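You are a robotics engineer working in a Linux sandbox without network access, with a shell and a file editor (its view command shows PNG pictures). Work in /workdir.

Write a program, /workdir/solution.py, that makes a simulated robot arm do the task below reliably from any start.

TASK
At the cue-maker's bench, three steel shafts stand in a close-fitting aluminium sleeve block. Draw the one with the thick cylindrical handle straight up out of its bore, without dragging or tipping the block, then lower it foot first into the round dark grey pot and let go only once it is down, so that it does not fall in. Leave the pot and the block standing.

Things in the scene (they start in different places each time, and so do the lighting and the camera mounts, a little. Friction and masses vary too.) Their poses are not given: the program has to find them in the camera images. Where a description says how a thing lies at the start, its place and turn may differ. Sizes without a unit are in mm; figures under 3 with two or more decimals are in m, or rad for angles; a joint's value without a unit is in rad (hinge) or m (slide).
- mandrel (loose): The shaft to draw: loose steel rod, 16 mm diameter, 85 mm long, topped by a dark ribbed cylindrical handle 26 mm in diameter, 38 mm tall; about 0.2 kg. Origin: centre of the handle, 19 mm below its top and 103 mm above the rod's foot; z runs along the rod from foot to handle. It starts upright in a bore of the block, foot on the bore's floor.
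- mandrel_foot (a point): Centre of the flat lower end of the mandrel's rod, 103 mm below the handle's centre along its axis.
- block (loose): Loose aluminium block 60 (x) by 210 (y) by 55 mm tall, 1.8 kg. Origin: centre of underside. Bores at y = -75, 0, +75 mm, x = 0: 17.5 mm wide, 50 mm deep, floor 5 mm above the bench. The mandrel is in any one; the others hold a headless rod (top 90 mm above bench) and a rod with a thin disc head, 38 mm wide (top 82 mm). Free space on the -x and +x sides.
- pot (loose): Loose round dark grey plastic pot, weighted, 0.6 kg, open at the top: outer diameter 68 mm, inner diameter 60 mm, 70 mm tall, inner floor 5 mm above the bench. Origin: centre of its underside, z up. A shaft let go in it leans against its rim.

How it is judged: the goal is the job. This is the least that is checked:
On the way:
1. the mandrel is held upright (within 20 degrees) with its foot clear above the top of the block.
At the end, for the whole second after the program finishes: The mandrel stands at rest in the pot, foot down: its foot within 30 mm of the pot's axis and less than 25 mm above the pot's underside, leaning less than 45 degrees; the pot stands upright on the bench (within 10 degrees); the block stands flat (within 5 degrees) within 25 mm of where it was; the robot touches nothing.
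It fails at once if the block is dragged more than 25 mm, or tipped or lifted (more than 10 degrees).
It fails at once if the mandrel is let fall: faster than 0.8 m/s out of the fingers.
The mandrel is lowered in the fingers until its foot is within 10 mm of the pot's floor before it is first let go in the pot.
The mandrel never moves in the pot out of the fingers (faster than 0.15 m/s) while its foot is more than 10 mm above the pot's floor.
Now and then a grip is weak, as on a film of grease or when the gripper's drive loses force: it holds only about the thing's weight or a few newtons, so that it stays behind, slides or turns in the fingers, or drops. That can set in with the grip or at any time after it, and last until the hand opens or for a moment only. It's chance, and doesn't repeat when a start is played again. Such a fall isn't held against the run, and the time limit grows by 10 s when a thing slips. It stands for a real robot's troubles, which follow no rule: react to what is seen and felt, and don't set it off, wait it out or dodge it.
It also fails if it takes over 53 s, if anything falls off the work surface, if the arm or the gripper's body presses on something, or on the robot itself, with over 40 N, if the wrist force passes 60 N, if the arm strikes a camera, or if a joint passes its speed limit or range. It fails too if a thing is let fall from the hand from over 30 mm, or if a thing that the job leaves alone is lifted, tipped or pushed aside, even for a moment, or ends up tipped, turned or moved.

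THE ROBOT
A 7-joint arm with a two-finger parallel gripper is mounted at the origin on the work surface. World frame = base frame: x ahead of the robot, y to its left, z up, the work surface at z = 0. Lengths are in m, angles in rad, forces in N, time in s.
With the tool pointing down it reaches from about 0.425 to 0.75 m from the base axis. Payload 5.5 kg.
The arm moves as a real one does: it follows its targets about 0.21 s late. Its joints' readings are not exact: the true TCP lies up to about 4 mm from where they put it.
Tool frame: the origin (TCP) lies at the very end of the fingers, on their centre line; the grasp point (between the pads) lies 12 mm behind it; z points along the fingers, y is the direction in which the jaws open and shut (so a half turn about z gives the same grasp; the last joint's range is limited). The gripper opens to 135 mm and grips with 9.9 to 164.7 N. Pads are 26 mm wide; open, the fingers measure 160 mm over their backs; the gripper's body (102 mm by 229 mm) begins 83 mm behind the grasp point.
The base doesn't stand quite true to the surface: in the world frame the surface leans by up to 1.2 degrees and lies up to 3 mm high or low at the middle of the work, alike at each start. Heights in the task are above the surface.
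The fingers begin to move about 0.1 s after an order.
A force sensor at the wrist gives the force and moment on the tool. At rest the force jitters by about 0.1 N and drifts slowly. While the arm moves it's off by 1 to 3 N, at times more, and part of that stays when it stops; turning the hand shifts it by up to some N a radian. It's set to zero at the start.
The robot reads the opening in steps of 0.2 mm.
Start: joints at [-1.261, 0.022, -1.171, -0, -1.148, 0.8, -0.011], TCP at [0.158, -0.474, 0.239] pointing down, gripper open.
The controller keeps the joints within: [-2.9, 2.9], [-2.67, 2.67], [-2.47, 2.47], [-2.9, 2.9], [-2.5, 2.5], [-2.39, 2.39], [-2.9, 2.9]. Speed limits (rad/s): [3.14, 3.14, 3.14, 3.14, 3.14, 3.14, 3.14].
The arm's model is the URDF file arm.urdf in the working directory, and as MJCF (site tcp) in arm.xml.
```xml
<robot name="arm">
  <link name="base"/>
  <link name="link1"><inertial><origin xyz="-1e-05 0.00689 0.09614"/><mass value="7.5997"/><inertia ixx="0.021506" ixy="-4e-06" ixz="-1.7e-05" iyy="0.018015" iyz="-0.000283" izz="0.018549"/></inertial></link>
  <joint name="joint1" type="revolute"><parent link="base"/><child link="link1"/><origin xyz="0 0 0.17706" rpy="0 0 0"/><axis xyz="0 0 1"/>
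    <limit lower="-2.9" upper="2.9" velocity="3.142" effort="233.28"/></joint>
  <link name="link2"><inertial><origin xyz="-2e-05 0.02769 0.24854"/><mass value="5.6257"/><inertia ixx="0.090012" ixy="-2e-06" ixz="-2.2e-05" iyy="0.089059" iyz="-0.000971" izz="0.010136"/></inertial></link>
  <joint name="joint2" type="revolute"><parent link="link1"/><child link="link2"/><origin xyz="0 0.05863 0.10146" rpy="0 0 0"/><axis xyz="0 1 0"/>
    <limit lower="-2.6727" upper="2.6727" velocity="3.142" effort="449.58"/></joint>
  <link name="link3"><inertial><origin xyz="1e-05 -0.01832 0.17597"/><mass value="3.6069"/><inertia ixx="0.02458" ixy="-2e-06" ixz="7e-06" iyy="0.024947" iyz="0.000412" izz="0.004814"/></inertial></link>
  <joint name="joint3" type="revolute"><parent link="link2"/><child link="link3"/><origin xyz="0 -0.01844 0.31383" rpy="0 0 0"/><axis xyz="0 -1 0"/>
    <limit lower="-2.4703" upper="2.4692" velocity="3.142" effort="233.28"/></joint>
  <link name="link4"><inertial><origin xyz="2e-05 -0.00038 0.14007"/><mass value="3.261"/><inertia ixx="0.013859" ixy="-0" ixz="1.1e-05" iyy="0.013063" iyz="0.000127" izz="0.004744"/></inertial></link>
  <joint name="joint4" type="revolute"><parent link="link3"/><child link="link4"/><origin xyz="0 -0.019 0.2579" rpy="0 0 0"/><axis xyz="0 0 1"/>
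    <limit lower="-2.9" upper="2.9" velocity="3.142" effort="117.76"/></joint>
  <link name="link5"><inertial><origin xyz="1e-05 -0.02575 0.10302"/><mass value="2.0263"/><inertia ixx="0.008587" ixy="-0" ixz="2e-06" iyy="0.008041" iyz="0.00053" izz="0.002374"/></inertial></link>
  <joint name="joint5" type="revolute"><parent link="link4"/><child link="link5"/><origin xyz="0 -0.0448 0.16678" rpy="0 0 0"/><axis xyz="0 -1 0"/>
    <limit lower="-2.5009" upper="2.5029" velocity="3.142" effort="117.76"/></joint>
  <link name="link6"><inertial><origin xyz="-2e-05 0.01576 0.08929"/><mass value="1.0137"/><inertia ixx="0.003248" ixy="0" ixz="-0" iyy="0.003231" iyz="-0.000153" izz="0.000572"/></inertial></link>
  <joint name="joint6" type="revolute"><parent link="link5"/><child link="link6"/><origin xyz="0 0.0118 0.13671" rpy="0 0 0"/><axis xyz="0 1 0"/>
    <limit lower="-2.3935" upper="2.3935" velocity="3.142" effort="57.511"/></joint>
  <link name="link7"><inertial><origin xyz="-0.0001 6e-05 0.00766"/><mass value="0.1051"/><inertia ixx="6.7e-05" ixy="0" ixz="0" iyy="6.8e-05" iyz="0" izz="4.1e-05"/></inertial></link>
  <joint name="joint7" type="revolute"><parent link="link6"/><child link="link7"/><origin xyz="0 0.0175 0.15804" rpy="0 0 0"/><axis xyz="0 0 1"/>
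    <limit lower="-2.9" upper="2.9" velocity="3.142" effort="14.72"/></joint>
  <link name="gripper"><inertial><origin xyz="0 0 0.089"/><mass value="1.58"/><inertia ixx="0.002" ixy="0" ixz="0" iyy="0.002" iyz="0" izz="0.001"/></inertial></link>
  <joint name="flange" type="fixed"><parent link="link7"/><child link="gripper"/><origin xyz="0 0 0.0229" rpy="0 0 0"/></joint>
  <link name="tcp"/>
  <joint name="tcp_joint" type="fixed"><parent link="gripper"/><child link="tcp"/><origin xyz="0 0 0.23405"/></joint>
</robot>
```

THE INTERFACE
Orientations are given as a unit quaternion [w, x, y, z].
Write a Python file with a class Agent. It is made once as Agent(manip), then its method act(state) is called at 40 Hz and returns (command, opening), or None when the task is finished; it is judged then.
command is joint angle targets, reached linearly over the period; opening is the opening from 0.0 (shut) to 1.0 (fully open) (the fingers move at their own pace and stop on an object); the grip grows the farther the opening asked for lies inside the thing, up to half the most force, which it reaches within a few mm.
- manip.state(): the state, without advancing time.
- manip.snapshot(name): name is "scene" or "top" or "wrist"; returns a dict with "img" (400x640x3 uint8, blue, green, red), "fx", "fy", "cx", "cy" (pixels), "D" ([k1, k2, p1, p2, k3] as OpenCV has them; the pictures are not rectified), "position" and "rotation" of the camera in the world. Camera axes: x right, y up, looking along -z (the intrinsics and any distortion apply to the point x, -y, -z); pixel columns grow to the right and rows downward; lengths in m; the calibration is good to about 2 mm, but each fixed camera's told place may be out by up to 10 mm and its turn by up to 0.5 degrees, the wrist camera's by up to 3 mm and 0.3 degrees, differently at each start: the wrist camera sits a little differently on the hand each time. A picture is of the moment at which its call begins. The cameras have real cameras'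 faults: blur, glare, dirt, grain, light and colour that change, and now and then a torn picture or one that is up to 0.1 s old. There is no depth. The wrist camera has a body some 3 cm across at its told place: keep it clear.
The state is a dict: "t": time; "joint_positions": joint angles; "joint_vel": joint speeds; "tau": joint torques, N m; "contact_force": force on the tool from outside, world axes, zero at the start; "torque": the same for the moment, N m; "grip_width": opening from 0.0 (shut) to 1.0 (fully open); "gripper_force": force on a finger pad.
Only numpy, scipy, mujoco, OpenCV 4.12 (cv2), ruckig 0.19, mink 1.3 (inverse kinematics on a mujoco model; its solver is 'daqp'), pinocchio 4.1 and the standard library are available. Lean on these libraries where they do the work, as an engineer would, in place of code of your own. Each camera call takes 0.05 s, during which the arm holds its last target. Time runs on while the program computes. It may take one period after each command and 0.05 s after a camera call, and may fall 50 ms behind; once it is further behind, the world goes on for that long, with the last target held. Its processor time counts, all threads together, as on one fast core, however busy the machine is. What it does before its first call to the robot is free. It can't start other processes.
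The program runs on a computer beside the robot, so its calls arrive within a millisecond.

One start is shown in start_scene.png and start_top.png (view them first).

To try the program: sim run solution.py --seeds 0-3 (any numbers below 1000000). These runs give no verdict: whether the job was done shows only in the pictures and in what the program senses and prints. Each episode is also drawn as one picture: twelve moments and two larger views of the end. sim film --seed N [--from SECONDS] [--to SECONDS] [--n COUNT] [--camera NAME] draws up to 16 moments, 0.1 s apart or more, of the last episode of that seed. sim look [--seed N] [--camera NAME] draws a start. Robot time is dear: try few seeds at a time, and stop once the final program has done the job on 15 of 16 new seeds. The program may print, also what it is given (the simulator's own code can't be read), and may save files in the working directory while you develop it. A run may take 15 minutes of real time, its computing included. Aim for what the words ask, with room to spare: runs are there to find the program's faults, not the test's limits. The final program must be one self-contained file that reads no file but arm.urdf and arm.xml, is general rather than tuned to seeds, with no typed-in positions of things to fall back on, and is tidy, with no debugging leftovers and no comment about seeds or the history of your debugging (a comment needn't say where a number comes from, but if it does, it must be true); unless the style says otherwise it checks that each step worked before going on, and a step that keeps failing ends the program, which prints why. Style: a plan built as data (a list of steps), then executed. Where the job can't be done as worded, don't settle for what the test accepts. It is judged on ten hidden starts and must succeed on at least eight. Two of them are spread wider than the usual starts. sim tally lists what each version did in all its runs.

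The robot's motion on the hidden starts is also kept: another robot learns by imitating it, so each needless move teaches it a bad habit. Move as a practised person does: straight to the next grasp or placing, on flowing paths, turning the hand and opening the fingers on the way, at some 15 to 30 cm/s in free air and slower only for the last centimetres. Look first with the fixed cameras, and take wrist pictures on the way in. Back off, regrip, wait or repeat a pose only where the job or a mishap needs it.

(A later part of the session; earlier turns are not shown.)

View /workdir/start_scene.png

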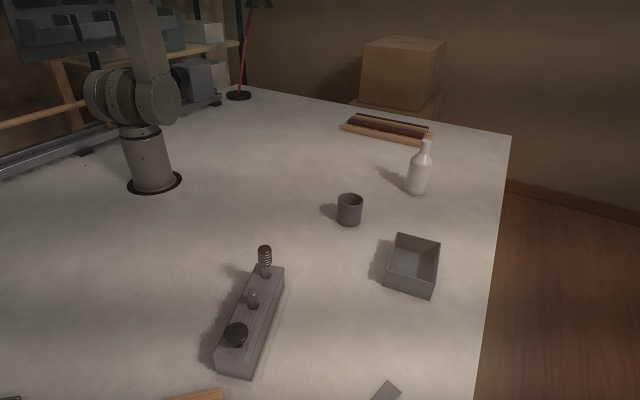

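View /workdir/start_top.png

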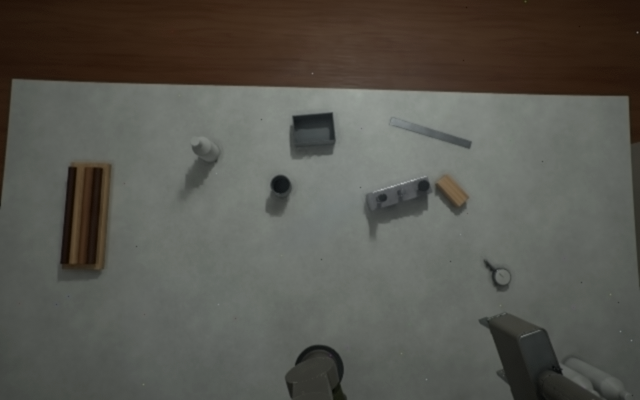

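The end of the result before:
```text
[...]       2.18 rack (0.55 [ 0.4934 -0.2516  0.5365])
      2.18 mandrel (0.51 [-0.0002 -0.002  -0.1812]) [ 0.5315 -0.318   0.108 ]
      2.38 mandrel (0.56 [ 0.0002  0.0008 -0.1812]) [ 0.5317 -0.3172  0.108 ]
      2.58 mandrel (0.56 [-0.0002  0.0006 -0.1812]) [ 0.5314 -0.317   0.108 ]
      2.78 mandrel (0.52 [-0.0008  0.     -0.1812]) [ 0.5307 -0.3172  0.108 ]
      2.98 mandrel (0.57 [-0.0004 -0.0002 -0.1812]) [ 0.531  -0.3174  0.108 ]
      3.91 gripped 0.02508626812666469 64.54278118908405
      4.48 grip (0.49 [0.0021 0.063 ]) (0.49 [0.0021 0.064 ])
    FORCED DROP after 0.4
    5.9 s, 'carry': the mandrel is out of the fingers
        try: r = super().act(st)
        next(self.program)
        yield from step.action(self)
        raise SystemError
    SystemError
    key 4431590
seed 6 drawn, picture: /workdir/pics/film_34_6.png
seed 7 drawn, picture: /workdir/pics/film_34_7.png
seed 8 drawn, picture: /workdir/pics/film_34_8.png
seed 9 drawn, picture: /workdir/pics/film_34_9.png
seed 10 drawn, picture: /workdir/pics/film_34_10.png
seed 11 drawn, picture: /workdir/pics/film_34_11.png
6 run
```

```bash
cd /workdir; python3 plot.py 2 8:3.5:7; for s in 6 7 9 10 11; do cp data/r$s.pkl data/drop$s.pkl; done; python3 - <<'E'
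import pickle,cv2,numpy as np
rows=[]
for s in (6,7,9,10,11):
    S=[x for x in pickle.load(open(f'data/drop{s}.pkl','rb'))['shots'] if x['tag']=='find the mandrel']
    rows.append(np.hstack([S[0]['img'][60:340,120:520],S[3]['img'][60:340,120:520],S[9]['img'][60:340,120:520],S[10]['img'][60:340,150:500],S[11]['img'][100:380,130:500]]))
cv2.imwrite('pics/b.png',np.vstack(rows))
E
```

View /workdir/pics/a.png

View /workdir/pics/b.png

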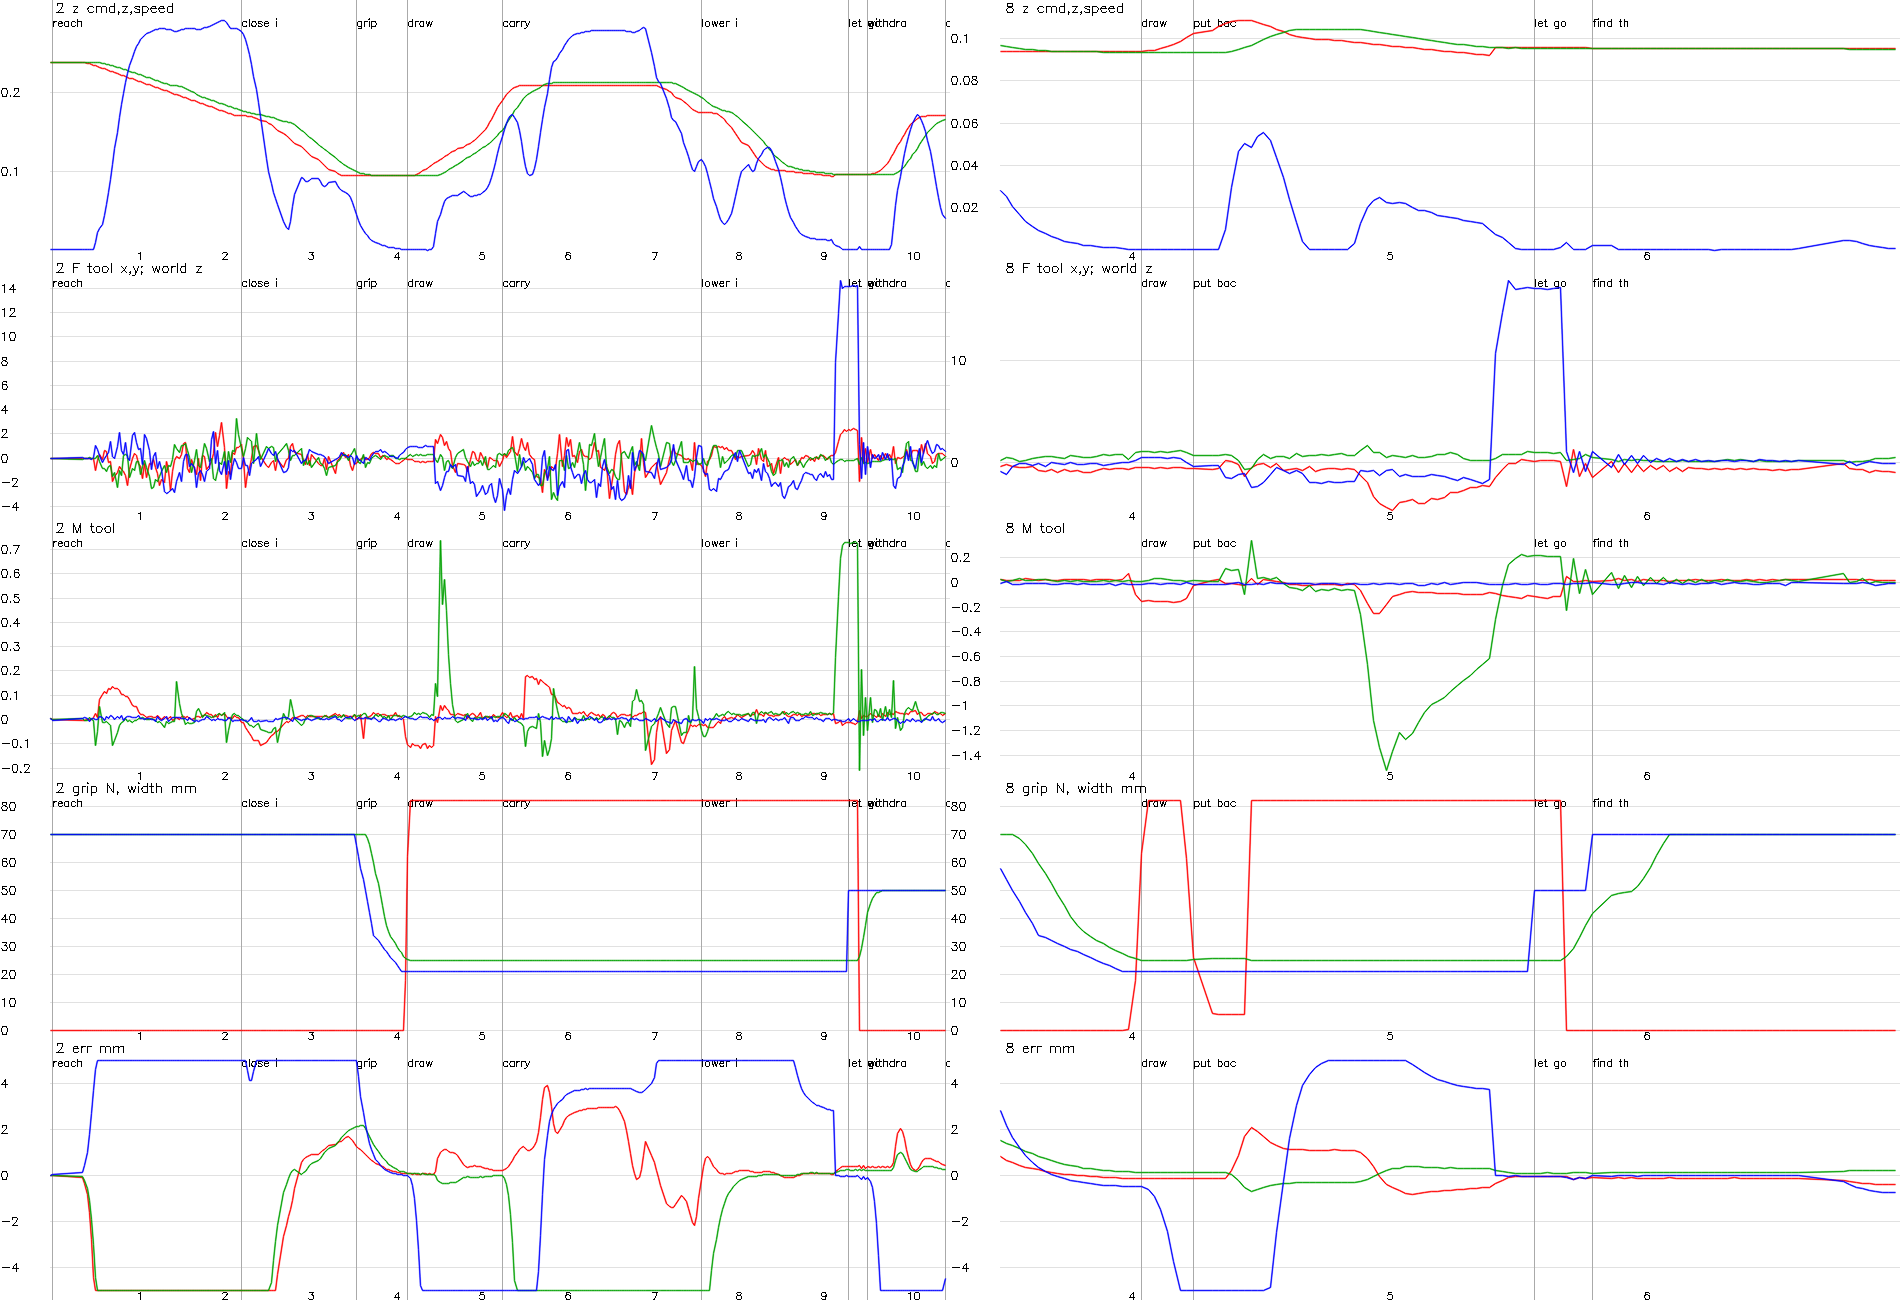

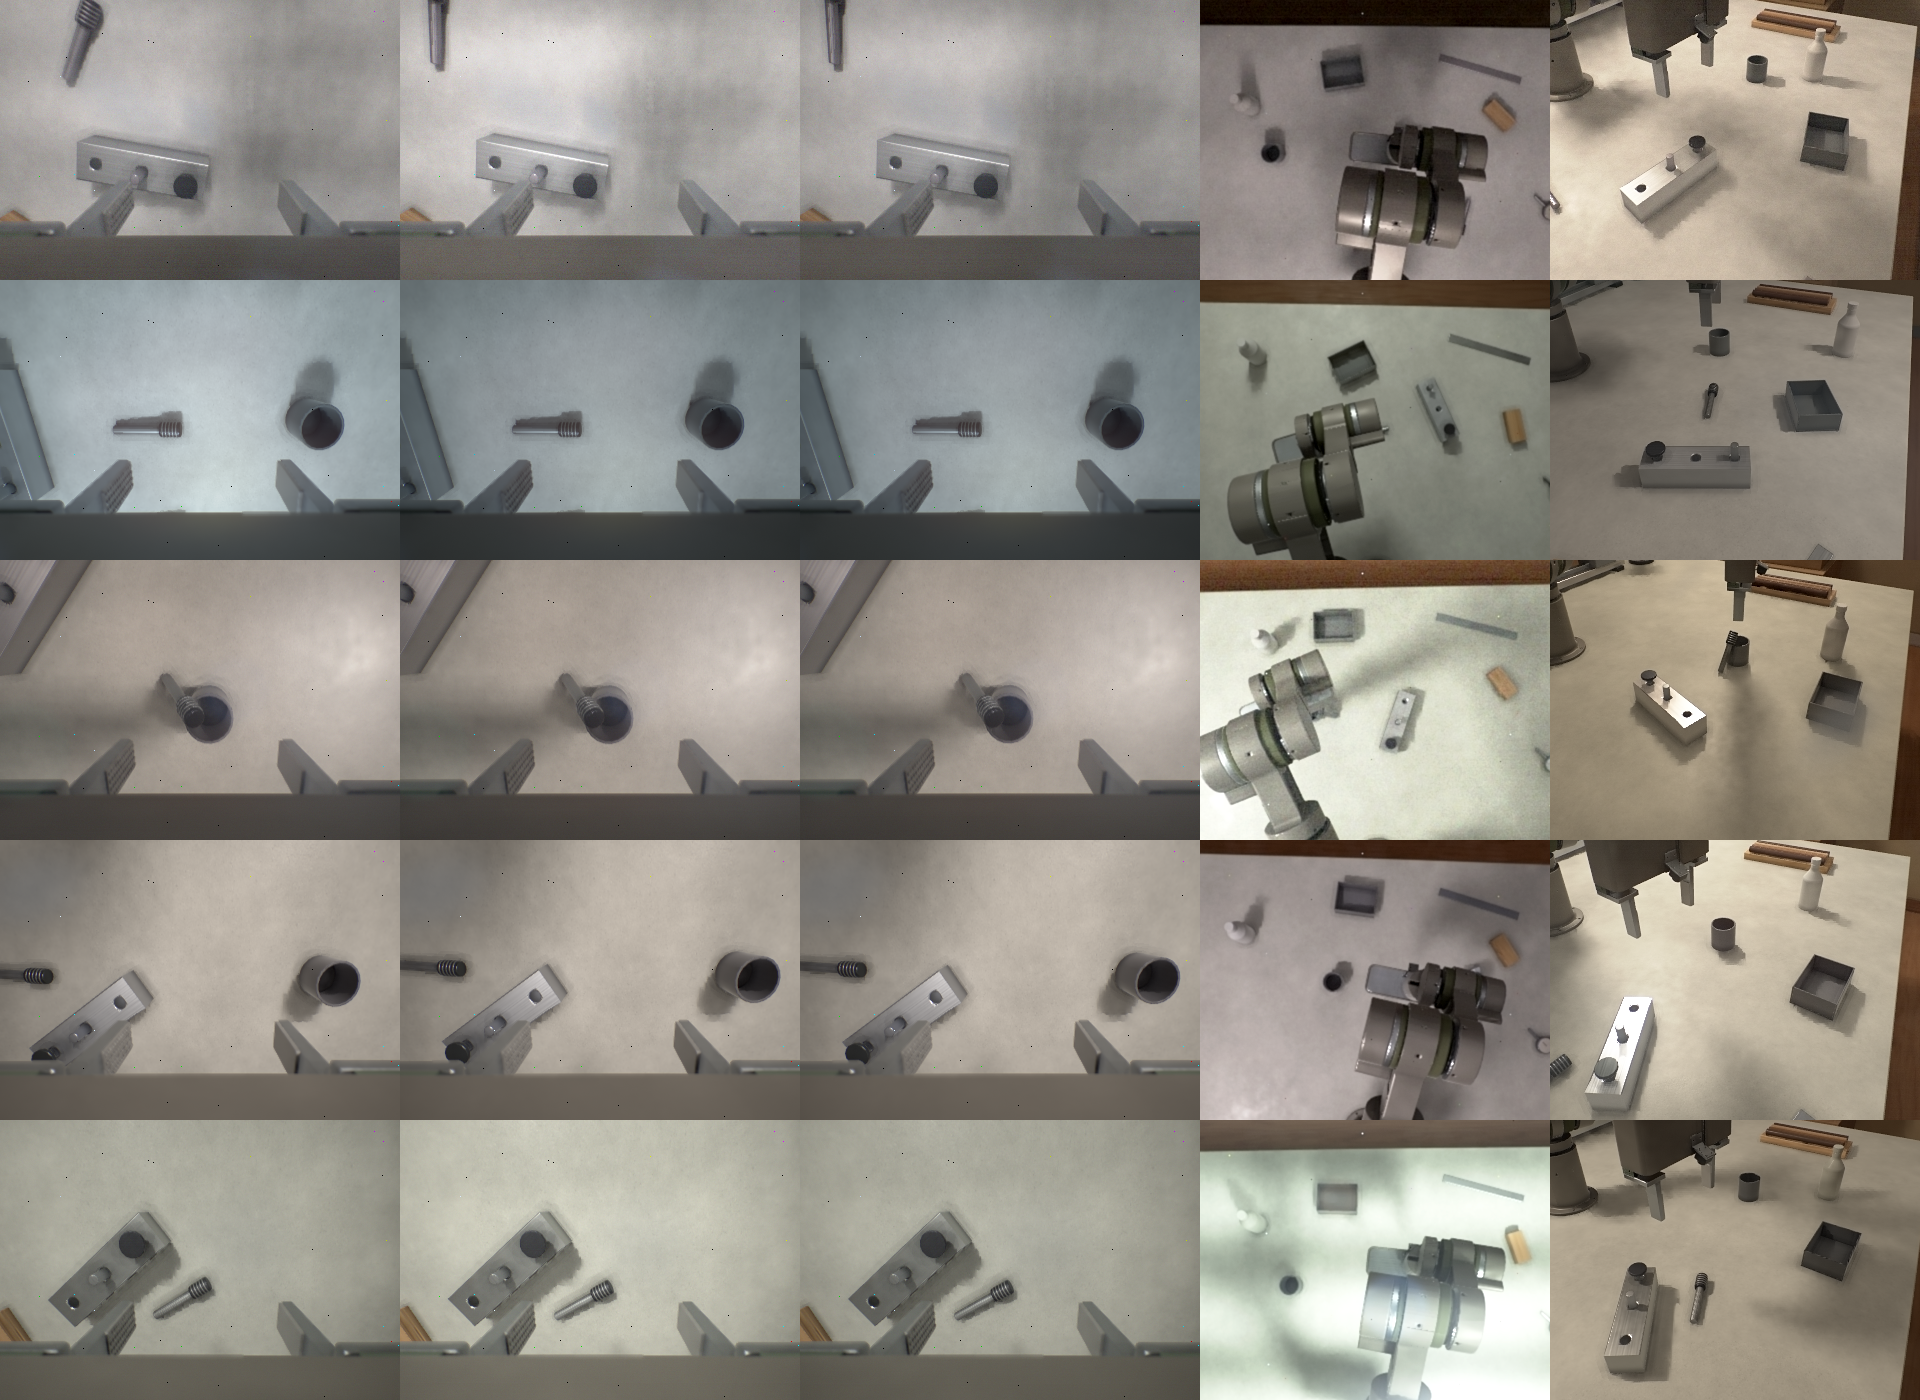

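```bash
cd /workdir; cat > mk2.py <<'E'
t=open('tmpl.py').read()
def rep(a,b):
    global t
    assert t.count(a)==1,a
    t=t.replace(a,b)
def sec(a,b,new):
    global t
    i=t.index(a);j=t.index(b,i);t=t[:i]+new+t[j:]
sec('def unit(v):','def azimuth','''def unit(v):
    return v / np.linalg.norm(v, axis=-1, keepdims=True)


def dot(a, b):
    return (a * b).sum(-1, keepdims=True)


def heading(angle):
    return np.stack([np.cos(angle), np.sin(angle), np.zeros_like(angle)], -1)


''')
rep('''    return np.sin(lean) * heading(toward) + np.cos(lean) * UP
''','''    return np.sin(lean)[..., None] * heading(toward) + np.cos(lean)[..., None] * UP
''')
rep('''def block_corners(block):''','''def resting(x):
    """The mandrel at (x, y, direction of lean, lean) with its lower end on the bench."""
    x, y, toward, lean = np.moveaxis(np.asarray(x, float), -1, 0)
    sine, cosine = np.abs(np.sin(lean)), np.cos(lean)
    z = np.maximum(FOOT * cosine + ROD_R * sine, HANDLE_R * sine - HANDLE_HALF * cosine)
    return Shaft(np.stack([x, y, z], -1), leaning(toward, lean))


def block_corners(block):''')
rep('''FLOOR = 0.005 ''','''LYING = np.radians(87)  # its lean when flat on the bench
FLOOR = 0.005 ''')
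sec('# An outline is','def block_outline','''# An outline is an array of edge samples as seen from `eye`, each a point followed by a tangent.
# Lines, arcs, cylinders and the mandrel may be given for many poses at once.

def line(a, b, n):
    a, way = a[..., None, :], (b - a)[..., None, :]
    points = a + way * (np.arange(n)[:, None] + 0.5) / n
    return np.concatenate([points, np.broadcast_to(unit(way), points.shape)], -1)


def arc(centre, e1, e2, radius, half_angle, n):
    centre, e1, e2 = centre[..., None, :], e1[..., None, :], e2[..., None, :]
    a = (half_angle * ((2 * np.arange(n) + 1) / n - 1))[..., None]
    return np.concatenate([centre + radius * (np.cos(a) * e1 + np.sin(a) * e2),
                           np.cos(a) * e2 - np.sin(a) * e1], -1)


def ring(centre, radius, n):
    return arc(centre, heading(0), heading(np.pi / 2), radius, np.pi, n)


def cylinder(eye, top, axis, radius, length, sides, cap, base, ribs=0):
    """So many samples on each side, round the top, on the base's near half and on each of three ribs."""
    sight = eye - top
    near = unit(sight - dot(sight, axis) * axis)
    side = np.cross(axis, near)
    graze = np.arccos(np.minimum(radius / dot(sight, near), 0.9))
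    bottom = top - length * axis
    flanks = [radius * (np.cos(graze) * near + s * np.sin(graze) * side) for s in (-1, 1)]
    parts = [line(top + flank, bottom + flank, sides) for flank in flanks]
    parts += [arc(top, near, side, radius, np.pi, cap), arc(bottom, near, side, radius, graze, base)]
    if ribs:
        parts += [arc(top - s * length * axis, near, side, radius, 0.7, ribs) for s in (0.35, 0.55, 0.75)]
    return np.concatenate(parts, -2)


''')
sec('def mandrel_outline','def rack_outline','''def mandrel_outline(eye, shaft, shown=FOOT - HANDLE_HALF, sides=8, cap=28, ribs=0):
    """`shown` is the length of rod in view below the handle."""
    centre, axis = shaft
    handle = cylinder(eye, centre + HANDLE_HALF * axis, axis, HANDLE_R, RIBBED_LENGTH, sides, cap, 6, ribs)
    rod = cylinder(eye, centre - HANDLE_HALF * axis, axis, ROD_R, shown, round(shown / 0.008), 0, 8)
    return np.concatenate([handle, rod], -2)


def loose_outline(eye, x):
    """The mandrel resting anywhere, told from other things by its ribs."""
    return mandrel_outline(eye, resting(x), cap=14, ribs=5)


''')
rep('''    angle = 2 * np.arctan2(tangents[:, 1], tangents[:, 0])
    return np.stack([np.cos(angle), np.sin(angle)], 1)''','''    angle = 2 * np.arctan2(tangents[..., 1], tangents[..., 0])
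    return np.stack([np.cos(angle), np.sin(angle)], -1)''')
rep('''    def fit(self, outline,''','''    def trace(self, edges):
        """An outline's pixels, and the edge field wanted at each."""
        pixels = self.project(edges[..., :3])
        return pixels, doubled(self.project(edges[..., :3] + 1e-4 * edges[..., 3:]) - pixels)

    def rate(self, outlines, slack):
        """The score of each of many outlines, each at its best shift of up to `slack` pixels."""
        pixels, wanted = self.trace(outlines)
        pixels, steps = pixels.astype(np.float32), np.linspace(-slack, slack, 7)
        scores = [np.einsum("ijk,ijk->i", wanted, cv2.remap(self.field, pixels + shift, None, cv2.INTER_LINEAR))
                  for shift in np.array(list(itertools.product(steps, steps)), np.float32)]
        return np.max(scores, 0) / outlines.shape[1]

    def dark_spots(self, size):
        """Lines of sight to dark spots of about `size` pixels' radius, the darkest first."""
        level = np.log(self.grey + 20)
        darkness = cv2.GaussianBlur(level, (0, 0), 1.4 * size) - cv2.GaussianBlur(level, (0, 0), 0.7 * size)
        pixels = np.array([cell[::-1] for cell in peaks(darkness * self.field.any(2), 80)], float)
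        k1, k2, k3 = self.radial
        xy = cv2.undistortPoints((pixels - self.centre) / self.focal, np.eye(3), np.array([k1, k2, 0, 0, k3]))
        return np.column_stack([xy.reshape(-1, 2), np.ones(len(pixels))]) @ self.axes.T

    def fit(self, outline,''')
rep('''            pixels = self.project(edges[:, :3])
            wanted = doubled(self.project(edges[:, :3] + 1e-4 * edges[:, 3:]) - pixels)
''','''            pixels, wanted = self.trace(edges)
''')
sec('\n    @staticmethod\n    def peaks','\n\ndef block_candidates','')
t=t.replace('PlanView.peaks(','peaks(')
rep('''class View:''','''def peaks(score, count):
    tops = np.argwhere((score == cv2.dilate(score, np.ones((11, 11), np.uint8))) & (score > 0))
    return [tuple(cell) for cell in tops[np.argsort(-score[tuple(tops.T)])[:count]]]


class View:''')
rep('\n#FIND#\n','''

def find_loose_mandrel(view, other, near, hints):
    """The mandrel's resting pose, searched for in one view and weighed with another.

    Its handle is taken to be a dark spot not far from `near`, or at one of the points `hints`.
    """
    def on_ray(ray, z):
        return view.eye[:2] + ray[:2] * ((z - view.eye[2]) / ray[2])[..., None]
    scale = view.focal.mean() / np.linalg.norm(view.eye - [near[0], near[1], 0])
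    rays = [ray for ray in view.dark_spots(HANDLE_R * scale)
            if ray[2] < 0 and apart(on_ray(ray, np.array(HANDLE_R)), near) < 0.45]
    towards = np.radians(np.arange(0, 360, 7.5))
    leans = [LYING, *np.radians([4, 12, 20, 28, 37, 48, 60, 108, 120])]
    poses = np.array([(0, 0, toward, lean) for lean in leans for toward in towards])
    heights, rough = resting(poses).centre[:, 2], []
    for ray in rays[:12] + [hint - view.eye for hint in hints]:
        poses[:, :2] = on_ray(ray, heights)
        scores = view.rate(loose_outline(view.eye, poses), 0.01 * scale).reshape(len(leans), -1)
        rough += [Fit(row.max(), poses[i * len(towards) + row.argmax()].copy()) for i, row in enumerate(scores)]
    rough.sort(key=lambda fit: -fit.score)
    flat = [fit for fit in rough if fit.x[3] == LYING]
    propped = [fit for fit in rough if fit.x[3] != LYING]
    fits = [Fit(-1.0, None)]
    for guess in flat[:3] + propped[:5]:
        lying = guess.x[3] == LYING
        x = view.fit(loose_outline, guess.x, (0.013, 0.013, 0.1, 0 if lying else 0.1), 7, 1).x
        fit = view.fit(loose_outline, x, (0.004, 0.004, 0.08, 0 if lying else 0.1), 7)
        second = other.fit(lambda eye, shift: loose_outline(eye, fit.x + [*shift, 0, 0]), (0, 0), (0.014, 0.014), 13)
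        fits.append(Fit(fit.score + 0.5 * max(second.score - 0.25, 0) + 0.04 * lying, fit.x))
    return best(fits)

''')
rep('#GRASP#\n','''    def obstacles(self):
        """Points on the block, the shafts left in it and the pot."""
        corners = block_corners(self.block)
        disc, plain = (bore(self.block, i) for i in self.order[1:])
        tops = np.vstack([line(corners[i - 1] + BLOCK_H * UP, corners[i] + BLOCK_H * UP, 20) for i in range(4)]
                         + [ring(disc + DISC_TOP * UP, DISC_R, 12), ring(plain + PLAIN_TOP * UP, ROD_R, 6),
                            ring(np.array([*self.pot, POT_H]), POT_R, 24)])[:, :3]
        return np.vstack([tops * [1, 1, share] for share in (1, 0.75, 0.5, 0.25)])

    def choose_grasp(self):
        """From straight above; but a fallen mandrel from its handle's side, so far as there is room,
        which leaves less for the hand to tilt when it stands the mandrel up."""
        centre, axis = self.mandrel
        outward, lean = azimuth(centre), self.mandrel.lean
        if lean < np.radians(8):
            return Grasp(outward, 0.0, GRASP_DEPTH)
        obstacles, options = self.obstacles(), []
        tilts = [0.0] if self.site == "pot" else np.linspace(0, min(lean, MAX_GRASP_TILT), 6)
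        for sense, tilt, depth in itertools.product((1, -1), tilts, (GRASP_DEPTH, 0.005)):
            turn = wrap(azimuth(sense * axis) - outward)
            grasp = Grasp(outward + turn, sense * tilt, depth)
            tips, axes = grasp_point(self.mandrel, grasp), tool_axes(grasp.yaw, grasp.pitch)
            wrist = np.linalg.norm((tips - WRIST_LENGTH * axes[:, 2])[:2])
            room = clearance((obstacles - tips) @ axes)
            cost = (200 * max(0.008 - room, 0) + 20 * max(0.36 - wrist, wrist - 0.72, 0)
                    + 10 * (abs(turn) > MAX_TURN) + 0.1 * abs(turn)
                    + (lean - tilt) * (1.0 if sense > 0 else 1.4) - 10 * depth)
            options.append((cost, grasp))
        return min(options)[1]
''')
rep('''        self.grasp = self.choose_grasp()
        target = self.grasp_point()
''','''        self.grasp = self.choose_grasp()
        self.note("grasp", self.site, self.mandrel, self.grasp)
        target, turn = grasp_point(self.mandrel, self.grasp), self.grasp[:2]
''')
sec('        if apart(arm.pose, target) > 0.02 or','    def close_in','''        travel_time = apart(arm.pose, target) / CRUISE + 0.2
        arm.move_height(TRAVEL_HEIGHT, min(abs(arm.pose[2] - TRAVEL_HEIGHT) / travel_time + 0.005, VERTICAL))
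        arm.move_across(target, *turn)
        yield from self.until(lambda: apart(arm.pose, target) < 0.03 and np.abs(arm.pose[3:] - turn).max() < 0.15)

''')
t=t.replace('self.grasp_point()','grasp_point(self.mandrel, self.grasp)')
rep('''        arm.move_height(gate, CLOSING_IN / 2)
        yield from self.until(lambda: apart(arm.tcp, arm.goal) < 0.03)
        resting = arm.force(12)

        def check_free():
            if np.linalg.norm(arm.force() - resting) > 9.0:''','''        arm.move_height(gate, CLOSING_IN)
        yield from self.until(lambda: apart(arm.tcp, arm.goal) < 0.04)
        unloaded = arm.force(4)

        def check_free():
            if np.linalg.norm(arm.force(2) - unloaded) > 9.0:''')
rep('def force(self, samples=2):','def force(self, samples):')
rep('''    def move_across(''','''    def hanging_force(self):
        """The upward force as it was until a moment ago."""
        return np.median([force[2] for force in list(self.forces)[:-5]])

    def move_across(''')
rep('''        if self.site == "bore" and first:''','''        if self.site == "bore" and first:''')
rep('''        reach = 0.012 if first and self.site != "bore" else 0.006
        fit = view.fit(lambda eye, x: mandrel_outline(eye, moved(x), shown), np.zeros(3), (reach, reach, 0.15), 13)''','''        reach = 0.018 if first and self.site != "bore" else 0.006
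        fit = view.fit(lambda eye, x: mandrel_outline(eye, moved(x), shown), np.zeros(3), (reach, reach, 0.12), 13, 3)''')
sec('    def draw(self):','#AIM#','''    def draw(self):
        """Lift straight up until the foot is free, watching for binding and slipping."""
        arm = self.arm
        unloaded, start = arm.force(3), arm.tcp[2]
        top = CARRY_HEIGHT + np.linalg.norm(self.held.foot)
        if self.site != "bore":
            arm.move_height(top, VERTICAL)
            yield from self.until(lambda: arm.tcp[2] > top - 0.07 and self.in_hand().foot[2] > 0.07
                                  or arm.tcp[2] > top - 0.01, self.check_held)
            return
        recent_grip = deque([arm.grip_force], maxlen=12)

        def put_back(why):
            arm.hold_height()
            raise Mishap(why, "put back and grip again")

        def check_drawing():
            self.check_held()
            recent_grip.append(arm.grip_force)
            if arm.pose[2] - start > BLOCK_H - FLOOR - 0.005:
                arm.move_height(top, VERTICAL)
            elif np.linalg.norm(arm.force(3) - unloaded) > 9.0:
                put_back("the mandrel binds in its bore")
            elif max(recent_grip) < FIRM_GRIP:
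                put_back("the grip has lost its force")
        arm.move_height(top, DRAWING)
        yield from self.until(lambda: arm.tcp[2] > start + 0.016, check_drawing)
        if self.watch_grip(self.wrist_view()) > 0.006:
            put_back("the mandrel slides in the fingers")
        yield from self.until(lambda: self.in_hand().foot[2] > BLOCK_H + 0.008 or arm.tcp[2] > top - 0.005,
                              check_drawing)

    def raise_a_little(self):
        """Take the weight of a mandrel that has dropped into the pot, so as to set it down properly."""
        arm = self.arm
        arm.move_height(arm.pose[2] + 0.015, DRAWING)
        yield from self.until(lambda: arm.tcp[2] > arm.goal[2] - 0.003, self.check_held)

''')
rep('#AIM#\n','''    def aim_at_pot(self):
        """Head for the pose that holds the mandrel upright over the pot.

        If that needs a tilt, the hand's body goes to the free side, between the base and the block.
        """
        outward = azimuth(self.pot)
        pitch = np.arctan2(self.held.axis[0], -self.held.axis[2])
        if abs(pitch) > MAX_UPRIGHT_TILT:
            pitch -= np.sign(pitch) * SPARE_LEAN
        yaw = outward
        if abs(pitch) > np.radians(20):
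            side = np.sign(wrap(azimuth(self.block) - outward))
            for swing in np.radians(np.arange(135, 79, -5)):
                body = outward + side * swing
                if np.linalg.norm(self.pot + WRIST_LENGTH * leaning(body, abs(pitch))[:2]) > 0.46:
                    break
            yaw = body if pitch > 0 else body - side * np.pi
        in_pot = self.held.foot + (POT_H - FLOOR) / 2 * self.held.axis
        self.arm.move_across(self.pot - (tool_axes(yaw, pitch) @ in_pot)[:2], yaw, pitch)
''')
sec('        yield from self.until(lambda: apart(arm.pose, arm.goal) < 0.06','    def height_for','''        yield from self.until(lambda: arm.is_near_goal(0.09, 0.25), self.check_held)
        expected, sightings = self.pot, []
        for _ in range(8):
            view = self.wrist_view()
            self.watch_grip(view)
            self.hide_hand(view)
            fit = view.fit(pot_outline, expected, (0.018, 0.018), 15)
            self.note("pot", fit, fit.x - expected)
            if fit.score > 0.33:
                sightings.append(fit)
                self.pot = best(sightings).x
            self.aim_at_pot()
            if sightings and arm.is_near_goal(0.09, 0.25):
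                arm.move_height(self.height_for(POT_H + 0.015), CLOSING_IN)
            if len(sightings) >= 2 and arm.is_near_goal(0.05, 0.15):
                break
            yield from self.pause(0.175, self.check_held)
        if not sightings:
            raise Mishap("the wrist camera does not find the pot", "aim again")
        yield from self.until(lambda: arm.is_near_goal(0.005, 0.03), self.check_held)

''')
rep('''    def force(self, samples):''','''    def is_near_goal(self, across, turn):
        pose = self.pose
        return apart(pose, self.goal) < across and np.abs(pose[3:] - self.goal[3:]).max() < turn

    def force(self, samples):''')
rep('''lambda: apart(arm.pose, target) < 0.03 and np.abs(arm.pose[3:] - turn).max() < 0.15)''','''lambda: arm.is_near_goal(0.03, 0.15))''')
rep('''        target, turn = grasp_point(self.mandrel, self.grasp), self.grasp[:2]
''','''        target = grasp_point(self.mandrel, self.grasp)
''')
rep('arm.move_across(target, *turn)','arm.move_across(target, self.grasp.yaw, self.grasp.pitch)')
sec('    def set_down(self):','    def let_go','''    def lower(self, speed):
        """Sink until the foot is just above the floor of the pot or bore, with a last look at the grip."""
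        arm = self.arm

        def sink():
            arm.move_height(min(self.height_for(FLOOR + 0.009), arm.pose[2] - 0.001), speed, -TOUCHING)

        def is_within(height):
            return arm.pose[2] < arm.goal[2] + height or arm.force(1)[2] - arm.hanging_force() > 8.0
        sink()
        yield from self.until(lambda: is_within(0.035), self.check_held)
        if not is_within(0.01) and self.watch_grip(self.wrist_view()):
            sink()
        yield from self.until(lambda: is_within(0.0005), self.check_held)

    def touch_down(self):
        """Creep down until the foot is felt to bear."""
        arm = self.arm
        lowest = self.height_for(FLOOR - 0.010)
        while arm.pose[2] > lowest + 0.0005:
            self.check_held()
            arm.move_height(lowest, TOUCHING)
            hanging = arm.hanging_force()
            if arm.force(1)[2] - hanging > 3.0:
                arm.hold_height()
                yield from self.pause(0.125, self.check_held)
                if arm.force(3)[2] - hanging > 1.5:
                    break
            yield
        if self.in_hand().foot[2] > FLOOR + 0.010:
            self.watch_grip(self.wrist_view())
        self.note("down", self.in_hand().foot, arm.force(3))
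        if self.in_hand().foot[2] > FLOOR + 0.012:
            raise Mishap("the mandrel has met something above the floor", "aim again")

''')
rep('''        yield from self.until(lambda: arm.width > NARROW_OPENING - 0.012, patience=2.0)
''','''        yield from self.until(lambda: arm.width > NARROW_OPENING - 0.012, patience=2.0)
''')
rep('#REST#\n','''    def withdraw(self):
        """Rise straight up, clear of the handle."""
        arm = self.arm
        arm.move_height(TRAVEL_HEIGHT, VERTICAL)
        yield from self.until(lambda: arm.tcp[2] > TRAVEL_HEIGHT - 0.004)

    def check_result(self):
        """See that the mandrel has come to rest in the pot."""
        yield from self.locate()
        if self.site != "pot":
            raise Mishap("the mandrel is not in the pot", "fetch again")

    def lift_clear(self):
        """Back up to carrying height with the mandrel."""
        arm = self.arm
        arm.move_height(self.height_for(CARRY_HEIGHT), VERTICAL)
        yield from self.until(lambda: arm.tcp[2] > arm.goal[2] - 0.02, self.check_held)

    def find_again(self):
        """Stop, open the hand and look for the mandrel, from higher up if it was not to be seen."""
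        arm = self.arm
        self.held = None
        arm.brake()
        arm.opening = max(arm.opening, NARROW_OPENING)
        yield from self.until(lambda: arm.width > NARROW_OPENING - 0.012)
        arm.move_height(max(arm.goal[2], TRAVEL_HEIGHT) + (0.08 if self.site is None else 0), VERTICAL)
        yield from self.until(lambda: np.linalg.norm(arm.tcp - arm.goal[:3]) < 0.005)
        yield from self.locate()
        if self.site == "pot":
            raise Mishap("the mandrel has dropped into the pot", "set it down again")

''')
rep('''    def note(self, *a):''','''    def site_of(self, shaft):
        if shaft.lean < np.radians(10) and apart(shaft.centre, bore(self.block, self.order[0])) < 0.012:
            return "bore"
        if shaft.lean < np.radians(45) and apart(shaft.foot, self.pot) < POT_R:
            return "pot"
        return "bench"

    def search(self):
        """Look for the mandrel all round the hand, with the wrist and scene cameras."""
        near = self.arm.tcp
        wrist, scene = self.wrist_view(), View(self.manip.snapshot("scene"))
        self.hide_hand(wrist)
        known = np.array([self.block[:2], self.pot])
        weights = 1 / (np.linalg.norm(known - near[:2], axis=1) + 0.02)
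        scene.eye[:2] += np.average(known - self.scene_places, 0, weights)
        hints = []
        if apart(near, self.pot) < 0.12:
            over_pot = np.array([*self.pot, FOOT])
            hints = [over_pot, *ring(over_pot, 0.022, 6)[:, :3]]
        fit = find_loose_mandrel(wrist, scene, near, hints)
        self.note("search", fit)
        if fit.score < 0.5:
            fit = best([fit, find_loose_mandrel(scene, wrist, near, [])])
            self.note("search", fit)
        return resting(fit.x) if fit.score > 0.4 else None

    def locate(self):
        """Find where the mandrel rests: where it last stood, or else wherever it is seen twice running."""
        if self.site is not None and self.mandrel.lean < np.radians(8):
            self.site = self.site_of(self.mandrel)
            seen = self.sight_mandrel(first=False, least=0.45)
            if seen is not None:
                self.mandrel, self.site = seen, self.site_of(seen)
                return
        self.site, before = None, None
        for _ in range(4):
            seen = self.search()
            if seen is not None and before is not None and apart(seen.centre, before.centre) < 0.008:
                self.mandrel, self.site = seen, self.site_of(seen)
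                return
            before = seen
            yield
            yield from self.pause(0.1)
        raise Mishap("cannot see the mandrel at rest", "fetch again")

    def note(self, *a):''')
rep('def sight_mandrel(self, first):','def sight_mandrel(self, first, least=0.3):')
rep('return moved(fit.x) if fit.score > 0.3 else None','return moved(fit.x) if fit.score > least else None')
rep('''        self.pot_from_block = pot.x[0] - in_top[:2]
''','''        self.pot_from_block = pot.x[0] - in_top[:2]
        self.scene_places = np.array([in_scene[:2], pot.x[1]])
''')
rep('''        self.block = self.order = self.pot = None
''','''        self.block = self.order = self.pot = None
        self.pot_from_block = None  # as the top camera has it, whose error largely cancels
        self.scene_places = None  # of the block and the pot, as the scene camera has them
''')
rep('''"bore", "pot" or "bench"
''','''"bore", "pot", "bench" or, if lost, None
        self.grasp = None
''')
rep('''FIRM_GRIP = 30.0
''','''FIRM_GRIP = 30.0
WRIST_LENGTH = 0.415  # from the finger tips to the last bending joint
HAND_BOXES = np.array([  # least and greatest corners in the tool frame: open fingers, body, camera
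    [[-PAD_HALF, -0.038, -0.095], [PAD_HALF, 0.038, 0.0]],
    [[-0.051, -0.115, -0.25], [0.051, 0.115, -0.095]],
    [[0.0, -0.02, -0.215], [0.105, 0.025, -0.175]]])
''')
rep('''MAX_FAILURES = 3 ''','''# Picking up a fallen mandrel (rad).
MAX_GRASP_TILT = np.radians(35)
MAX_TURN = np.radians(140)  # of the hand, from facing outward
MAX_UPRIGHT_TILT = np.radians(55)  # beyond this the mandrel is set down leaning by SPARE_LEAN
SPARE_LEAN = np.radians(15)

MAX_FAILURES = 3 ''')
rep('''

# ---------------------------------------------------------------------------------- outlines''','''

Grasp = namedtuple("Grasp", "yaw pitch depth")


def grasp_point(shaft, grasp):
    """Where the finger tips go: `depth` past the handle's centre, as far as the bench allows."""
    tilt = abs(grasp.pitch)
    depth = min(grasp.depth, (shaft.centre[2] - 0.005 - PAD_HALF * np.sin(tilt)) / np.cos(tilt))
    along_rod = (grasp.depth - depth) * np.sin(tilt)
    return shaft.centre - depth * leaning(grasp.yaw, grasp.pitch) - along_rod * shaft.axis


def clearance(points):
    """How far these points, in the tool frame, keep out of the hand."""
    low, high = HAND_BOXES[:, None, 0], HAND_BOXES[:, None, 1]
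    return np.maximum(low - points, points - high).max(-1).min()


# ---------------------------------------------------------------------------------- outlines''')
rep('yield from step.action(self)','yield from step.action(self, *step.arguments)')
t=t[:t.index('Step = namedtuple')].rstrip()+'''


# ---------------------------------------------------------------------------------- the plan

Step = namedtuple("Step", "name action arguments", defaults=[()])

SURVEY = Step("survey", Agent.survey)
REACH = Step("reach", Agent.reach)
LET_GO = Step("let go", Agent.let_go)
TAKE_HOLD = [Step("close in", Agent.close_in),
             Step("grip", Agent.grip)]
DRAW = Step("draw", Agent.draw)
CARRY = Step("carry", Agent.carry)
SET_IN_POT = [Step("lower into the pot", Agent.lower, (LOWERING,)),
              Step("touch down", Agent.touch_down),
              LET_GO,
              Step("withdraw", Agent.withdraw),
              Step("check the result", Agent.check_result)]
PUT_BACK = [Step("lower into the bore", Agent.lower, (DRAWING / 2,)),
            Step("touch down in the bore", Agent.touch_down)]
JOB = [*TAKE_HOLD, DRAW, CARRY, *SET_IN_POT]

PLAN = [SURVEY, REACH, *JOB]

REMEDIES = {
    "survey again": PLAN,
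    "grip again": [LET_GO, *JOB],
    "put back and grip again": [*PUT_BACK, LET_GO, *JOB],
    "fetch again": [Step("find the mandrel", Agent.find_again), REACH, *JOB],
    "aim again": [Step("lift clear", Agent.lift_clear), CARRY, *SET_IN_POT],
    "set it down again": [REACH, *TAKE_HOLD, Step("raise a little", Agent.raise_a_little), *SET_IN_POT],
}
'''
rep('CRUISE, VERTICAL, CLOSING_IN, DRAWING, TOUCHING = 0.28, 0.20, 0.11, 0.07, 0.012','CRUISE, VERTICAL, LOWERING, CLOSING_IN, DRAWING, TOUCHING = 0.28, 0.20, 0.15, 0.11, 0.07, 0.012')
open('solution.py','w').write(t)
E
python3 mk2.py; cat > t6.py <<'E'
import pickle,types,time,sys
from solution import *
np.set_printoptions(precision=3,suppress=True,linewidth=200)
out=[]
for s in (6,7,9,10,11):
    d=pickle.load(open(f'data/drop{s}.pkl','rb'))
    a=Agent.__new__(Agent);a.held=None;a.note=lambda *x:print(s,x)
    for k in('block','order','mount','mount_error','pot'): setattr(a,k,d[k])
    top,sc=View(d['shots'][1]),View(d['shots'][2]);t=time.process_time();b=find_block(top,sc);p=find_pot(top,sc,(b.x[1]-b.x[0])[:2]);a.scene_places=np.array([b.x[1][:2],p.x[1]])
    S=[x for x in d['shots'] if x['tag']=='find the mandrel'];row=[]
    for i in (3,9):
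        x=S[i];a.arm=types.SimpleNamespace(tcp=x['p'],axes=x['R'],width=x['width']);a.manip=types.SimpleNamespace(snapshot=lambda n:S[i+(2 if n=='scene' else 0)])
        t=time.process_time();m=a.search();print('   time',round(time.process_time()-t,2))
    v=a.wrist_view();a.hide_hand(v);sc=View(S[11]);print('   scene only',find_loose_mandrel(sc,v,x['p'],[]))
    a.mandrel=m;a.site=a.site_of(m);print('  ',a.site,a.choose_grasp())
    for v,x in((v,S[9]),(sc,S[11])):
        im=x['img'].copy()
        for u in v.project(mandrel_outline(v.eye,m)[:,:3]): cv2.circle(im,tuple(u.round().astype(int)),0,(0,255,0),-1)
        out.append(im)
out+=[0*im]*2
cv2.imwrite('pics/a.png',np.vstack([np.hstack(out[i:i+3]) for i in range(0,12,3)]))
E
OMP_NUM_THREADS=1 python3 t6.py
```

View /workdir/pics/a.png

```text
6 ('search', Fit(score=np.float64(0.6365853548049927), x=array([ 0.291, -0.247,  0.93 ,  0.646])))
   time 0.55
6 ('search', Fit(score=np.float64(0.5984658002853394), x=array([ 0.505, -0.23 ,  1.963,  0.522])))
   time 0.56
   scene only Fit(score=np.float64(0.7237165570259094), x=array([ 0.526, -0.256,  5.542,  0.707]))
   bench Grasp(yaw=np.float64(-1.1780972450961724), pitch=np.float64(-0.5220255248851565), depth=0.014)
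7 ('search', Fit(score=np.float64(0.5977017879486084), x=array([0.397, 0.265, 4.708, 0.489])))
   time 0.77
7 ('search', Fit(score=np.float64(0.5869809985160828), x=array([0.397, 0.265, 4.708, 0.489])))
   time 0.63
   scene only Fit(score=np.float64(0.7093489766120911), x=array([0.518, 0.029, 5.203, 0.981]))
   pot Grasp(yaw=np.float64(-1.575240771371796), pitch=0.0, depth=0.014)
9 ('search', Fit(score=np.float64(0.580962061882019), x=array([0.498, 0.149, 2.097, 0.209])))
   time 0.75
9 ('search', Fit(score=np.float64(0.7045409083366394), x=array([ 0.476, -0.062,  1.702,  0.679])))
   time 1.06
   scene only Fit(score=np.float64(0.7378580570220947), x=array([0.518, 0.257, 5.079, 1.047]))
   bench Grasp(yaw=np.float64(-1.439896632895322), pitch=np.float64(-0.6108652381980153), depth=0.014)
10 ('search', Fit(score=np.float64(0.7546734595298767), x=array([ 0.425, -0.362,  1.342,  1.518])))
   time 0.82
10 ('search', Fit(score=np.float64(0.7685953909158707), x=array([ 0.426, -0.362,  1.331,  1.518])))
   time 0.76
   scene only Fit(score=np.float64(0.7196177840232849), x=array([0.53 , 0.164, 5.105, 1.014]))
   bench Grasp(yaw=np.float64(1.3312191618802434), pitch=np.float64(0.24434609527920612), depth=0.014)
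11 ('search', Fit(score=np.float64(0.6053947806358337), x=array([ 0.525, -0.093,  3.202,  0.335])))
   time 0.53
11 ('search', Fit(score=np.float64(0.5971318483352661), x=array([ 0.526, -0.093,  3.202,  0.335])))
   time 0.76
   scene only Fit(score=np.float64(0.6927300095558167), x=array([ 0.447, -0.187,  5.464,  0.838]))
   bench Grasp(yaw=np.float64(0.06000000278155007), pitch=np.float64(-0.3351769610960559), depth=0.014)
```

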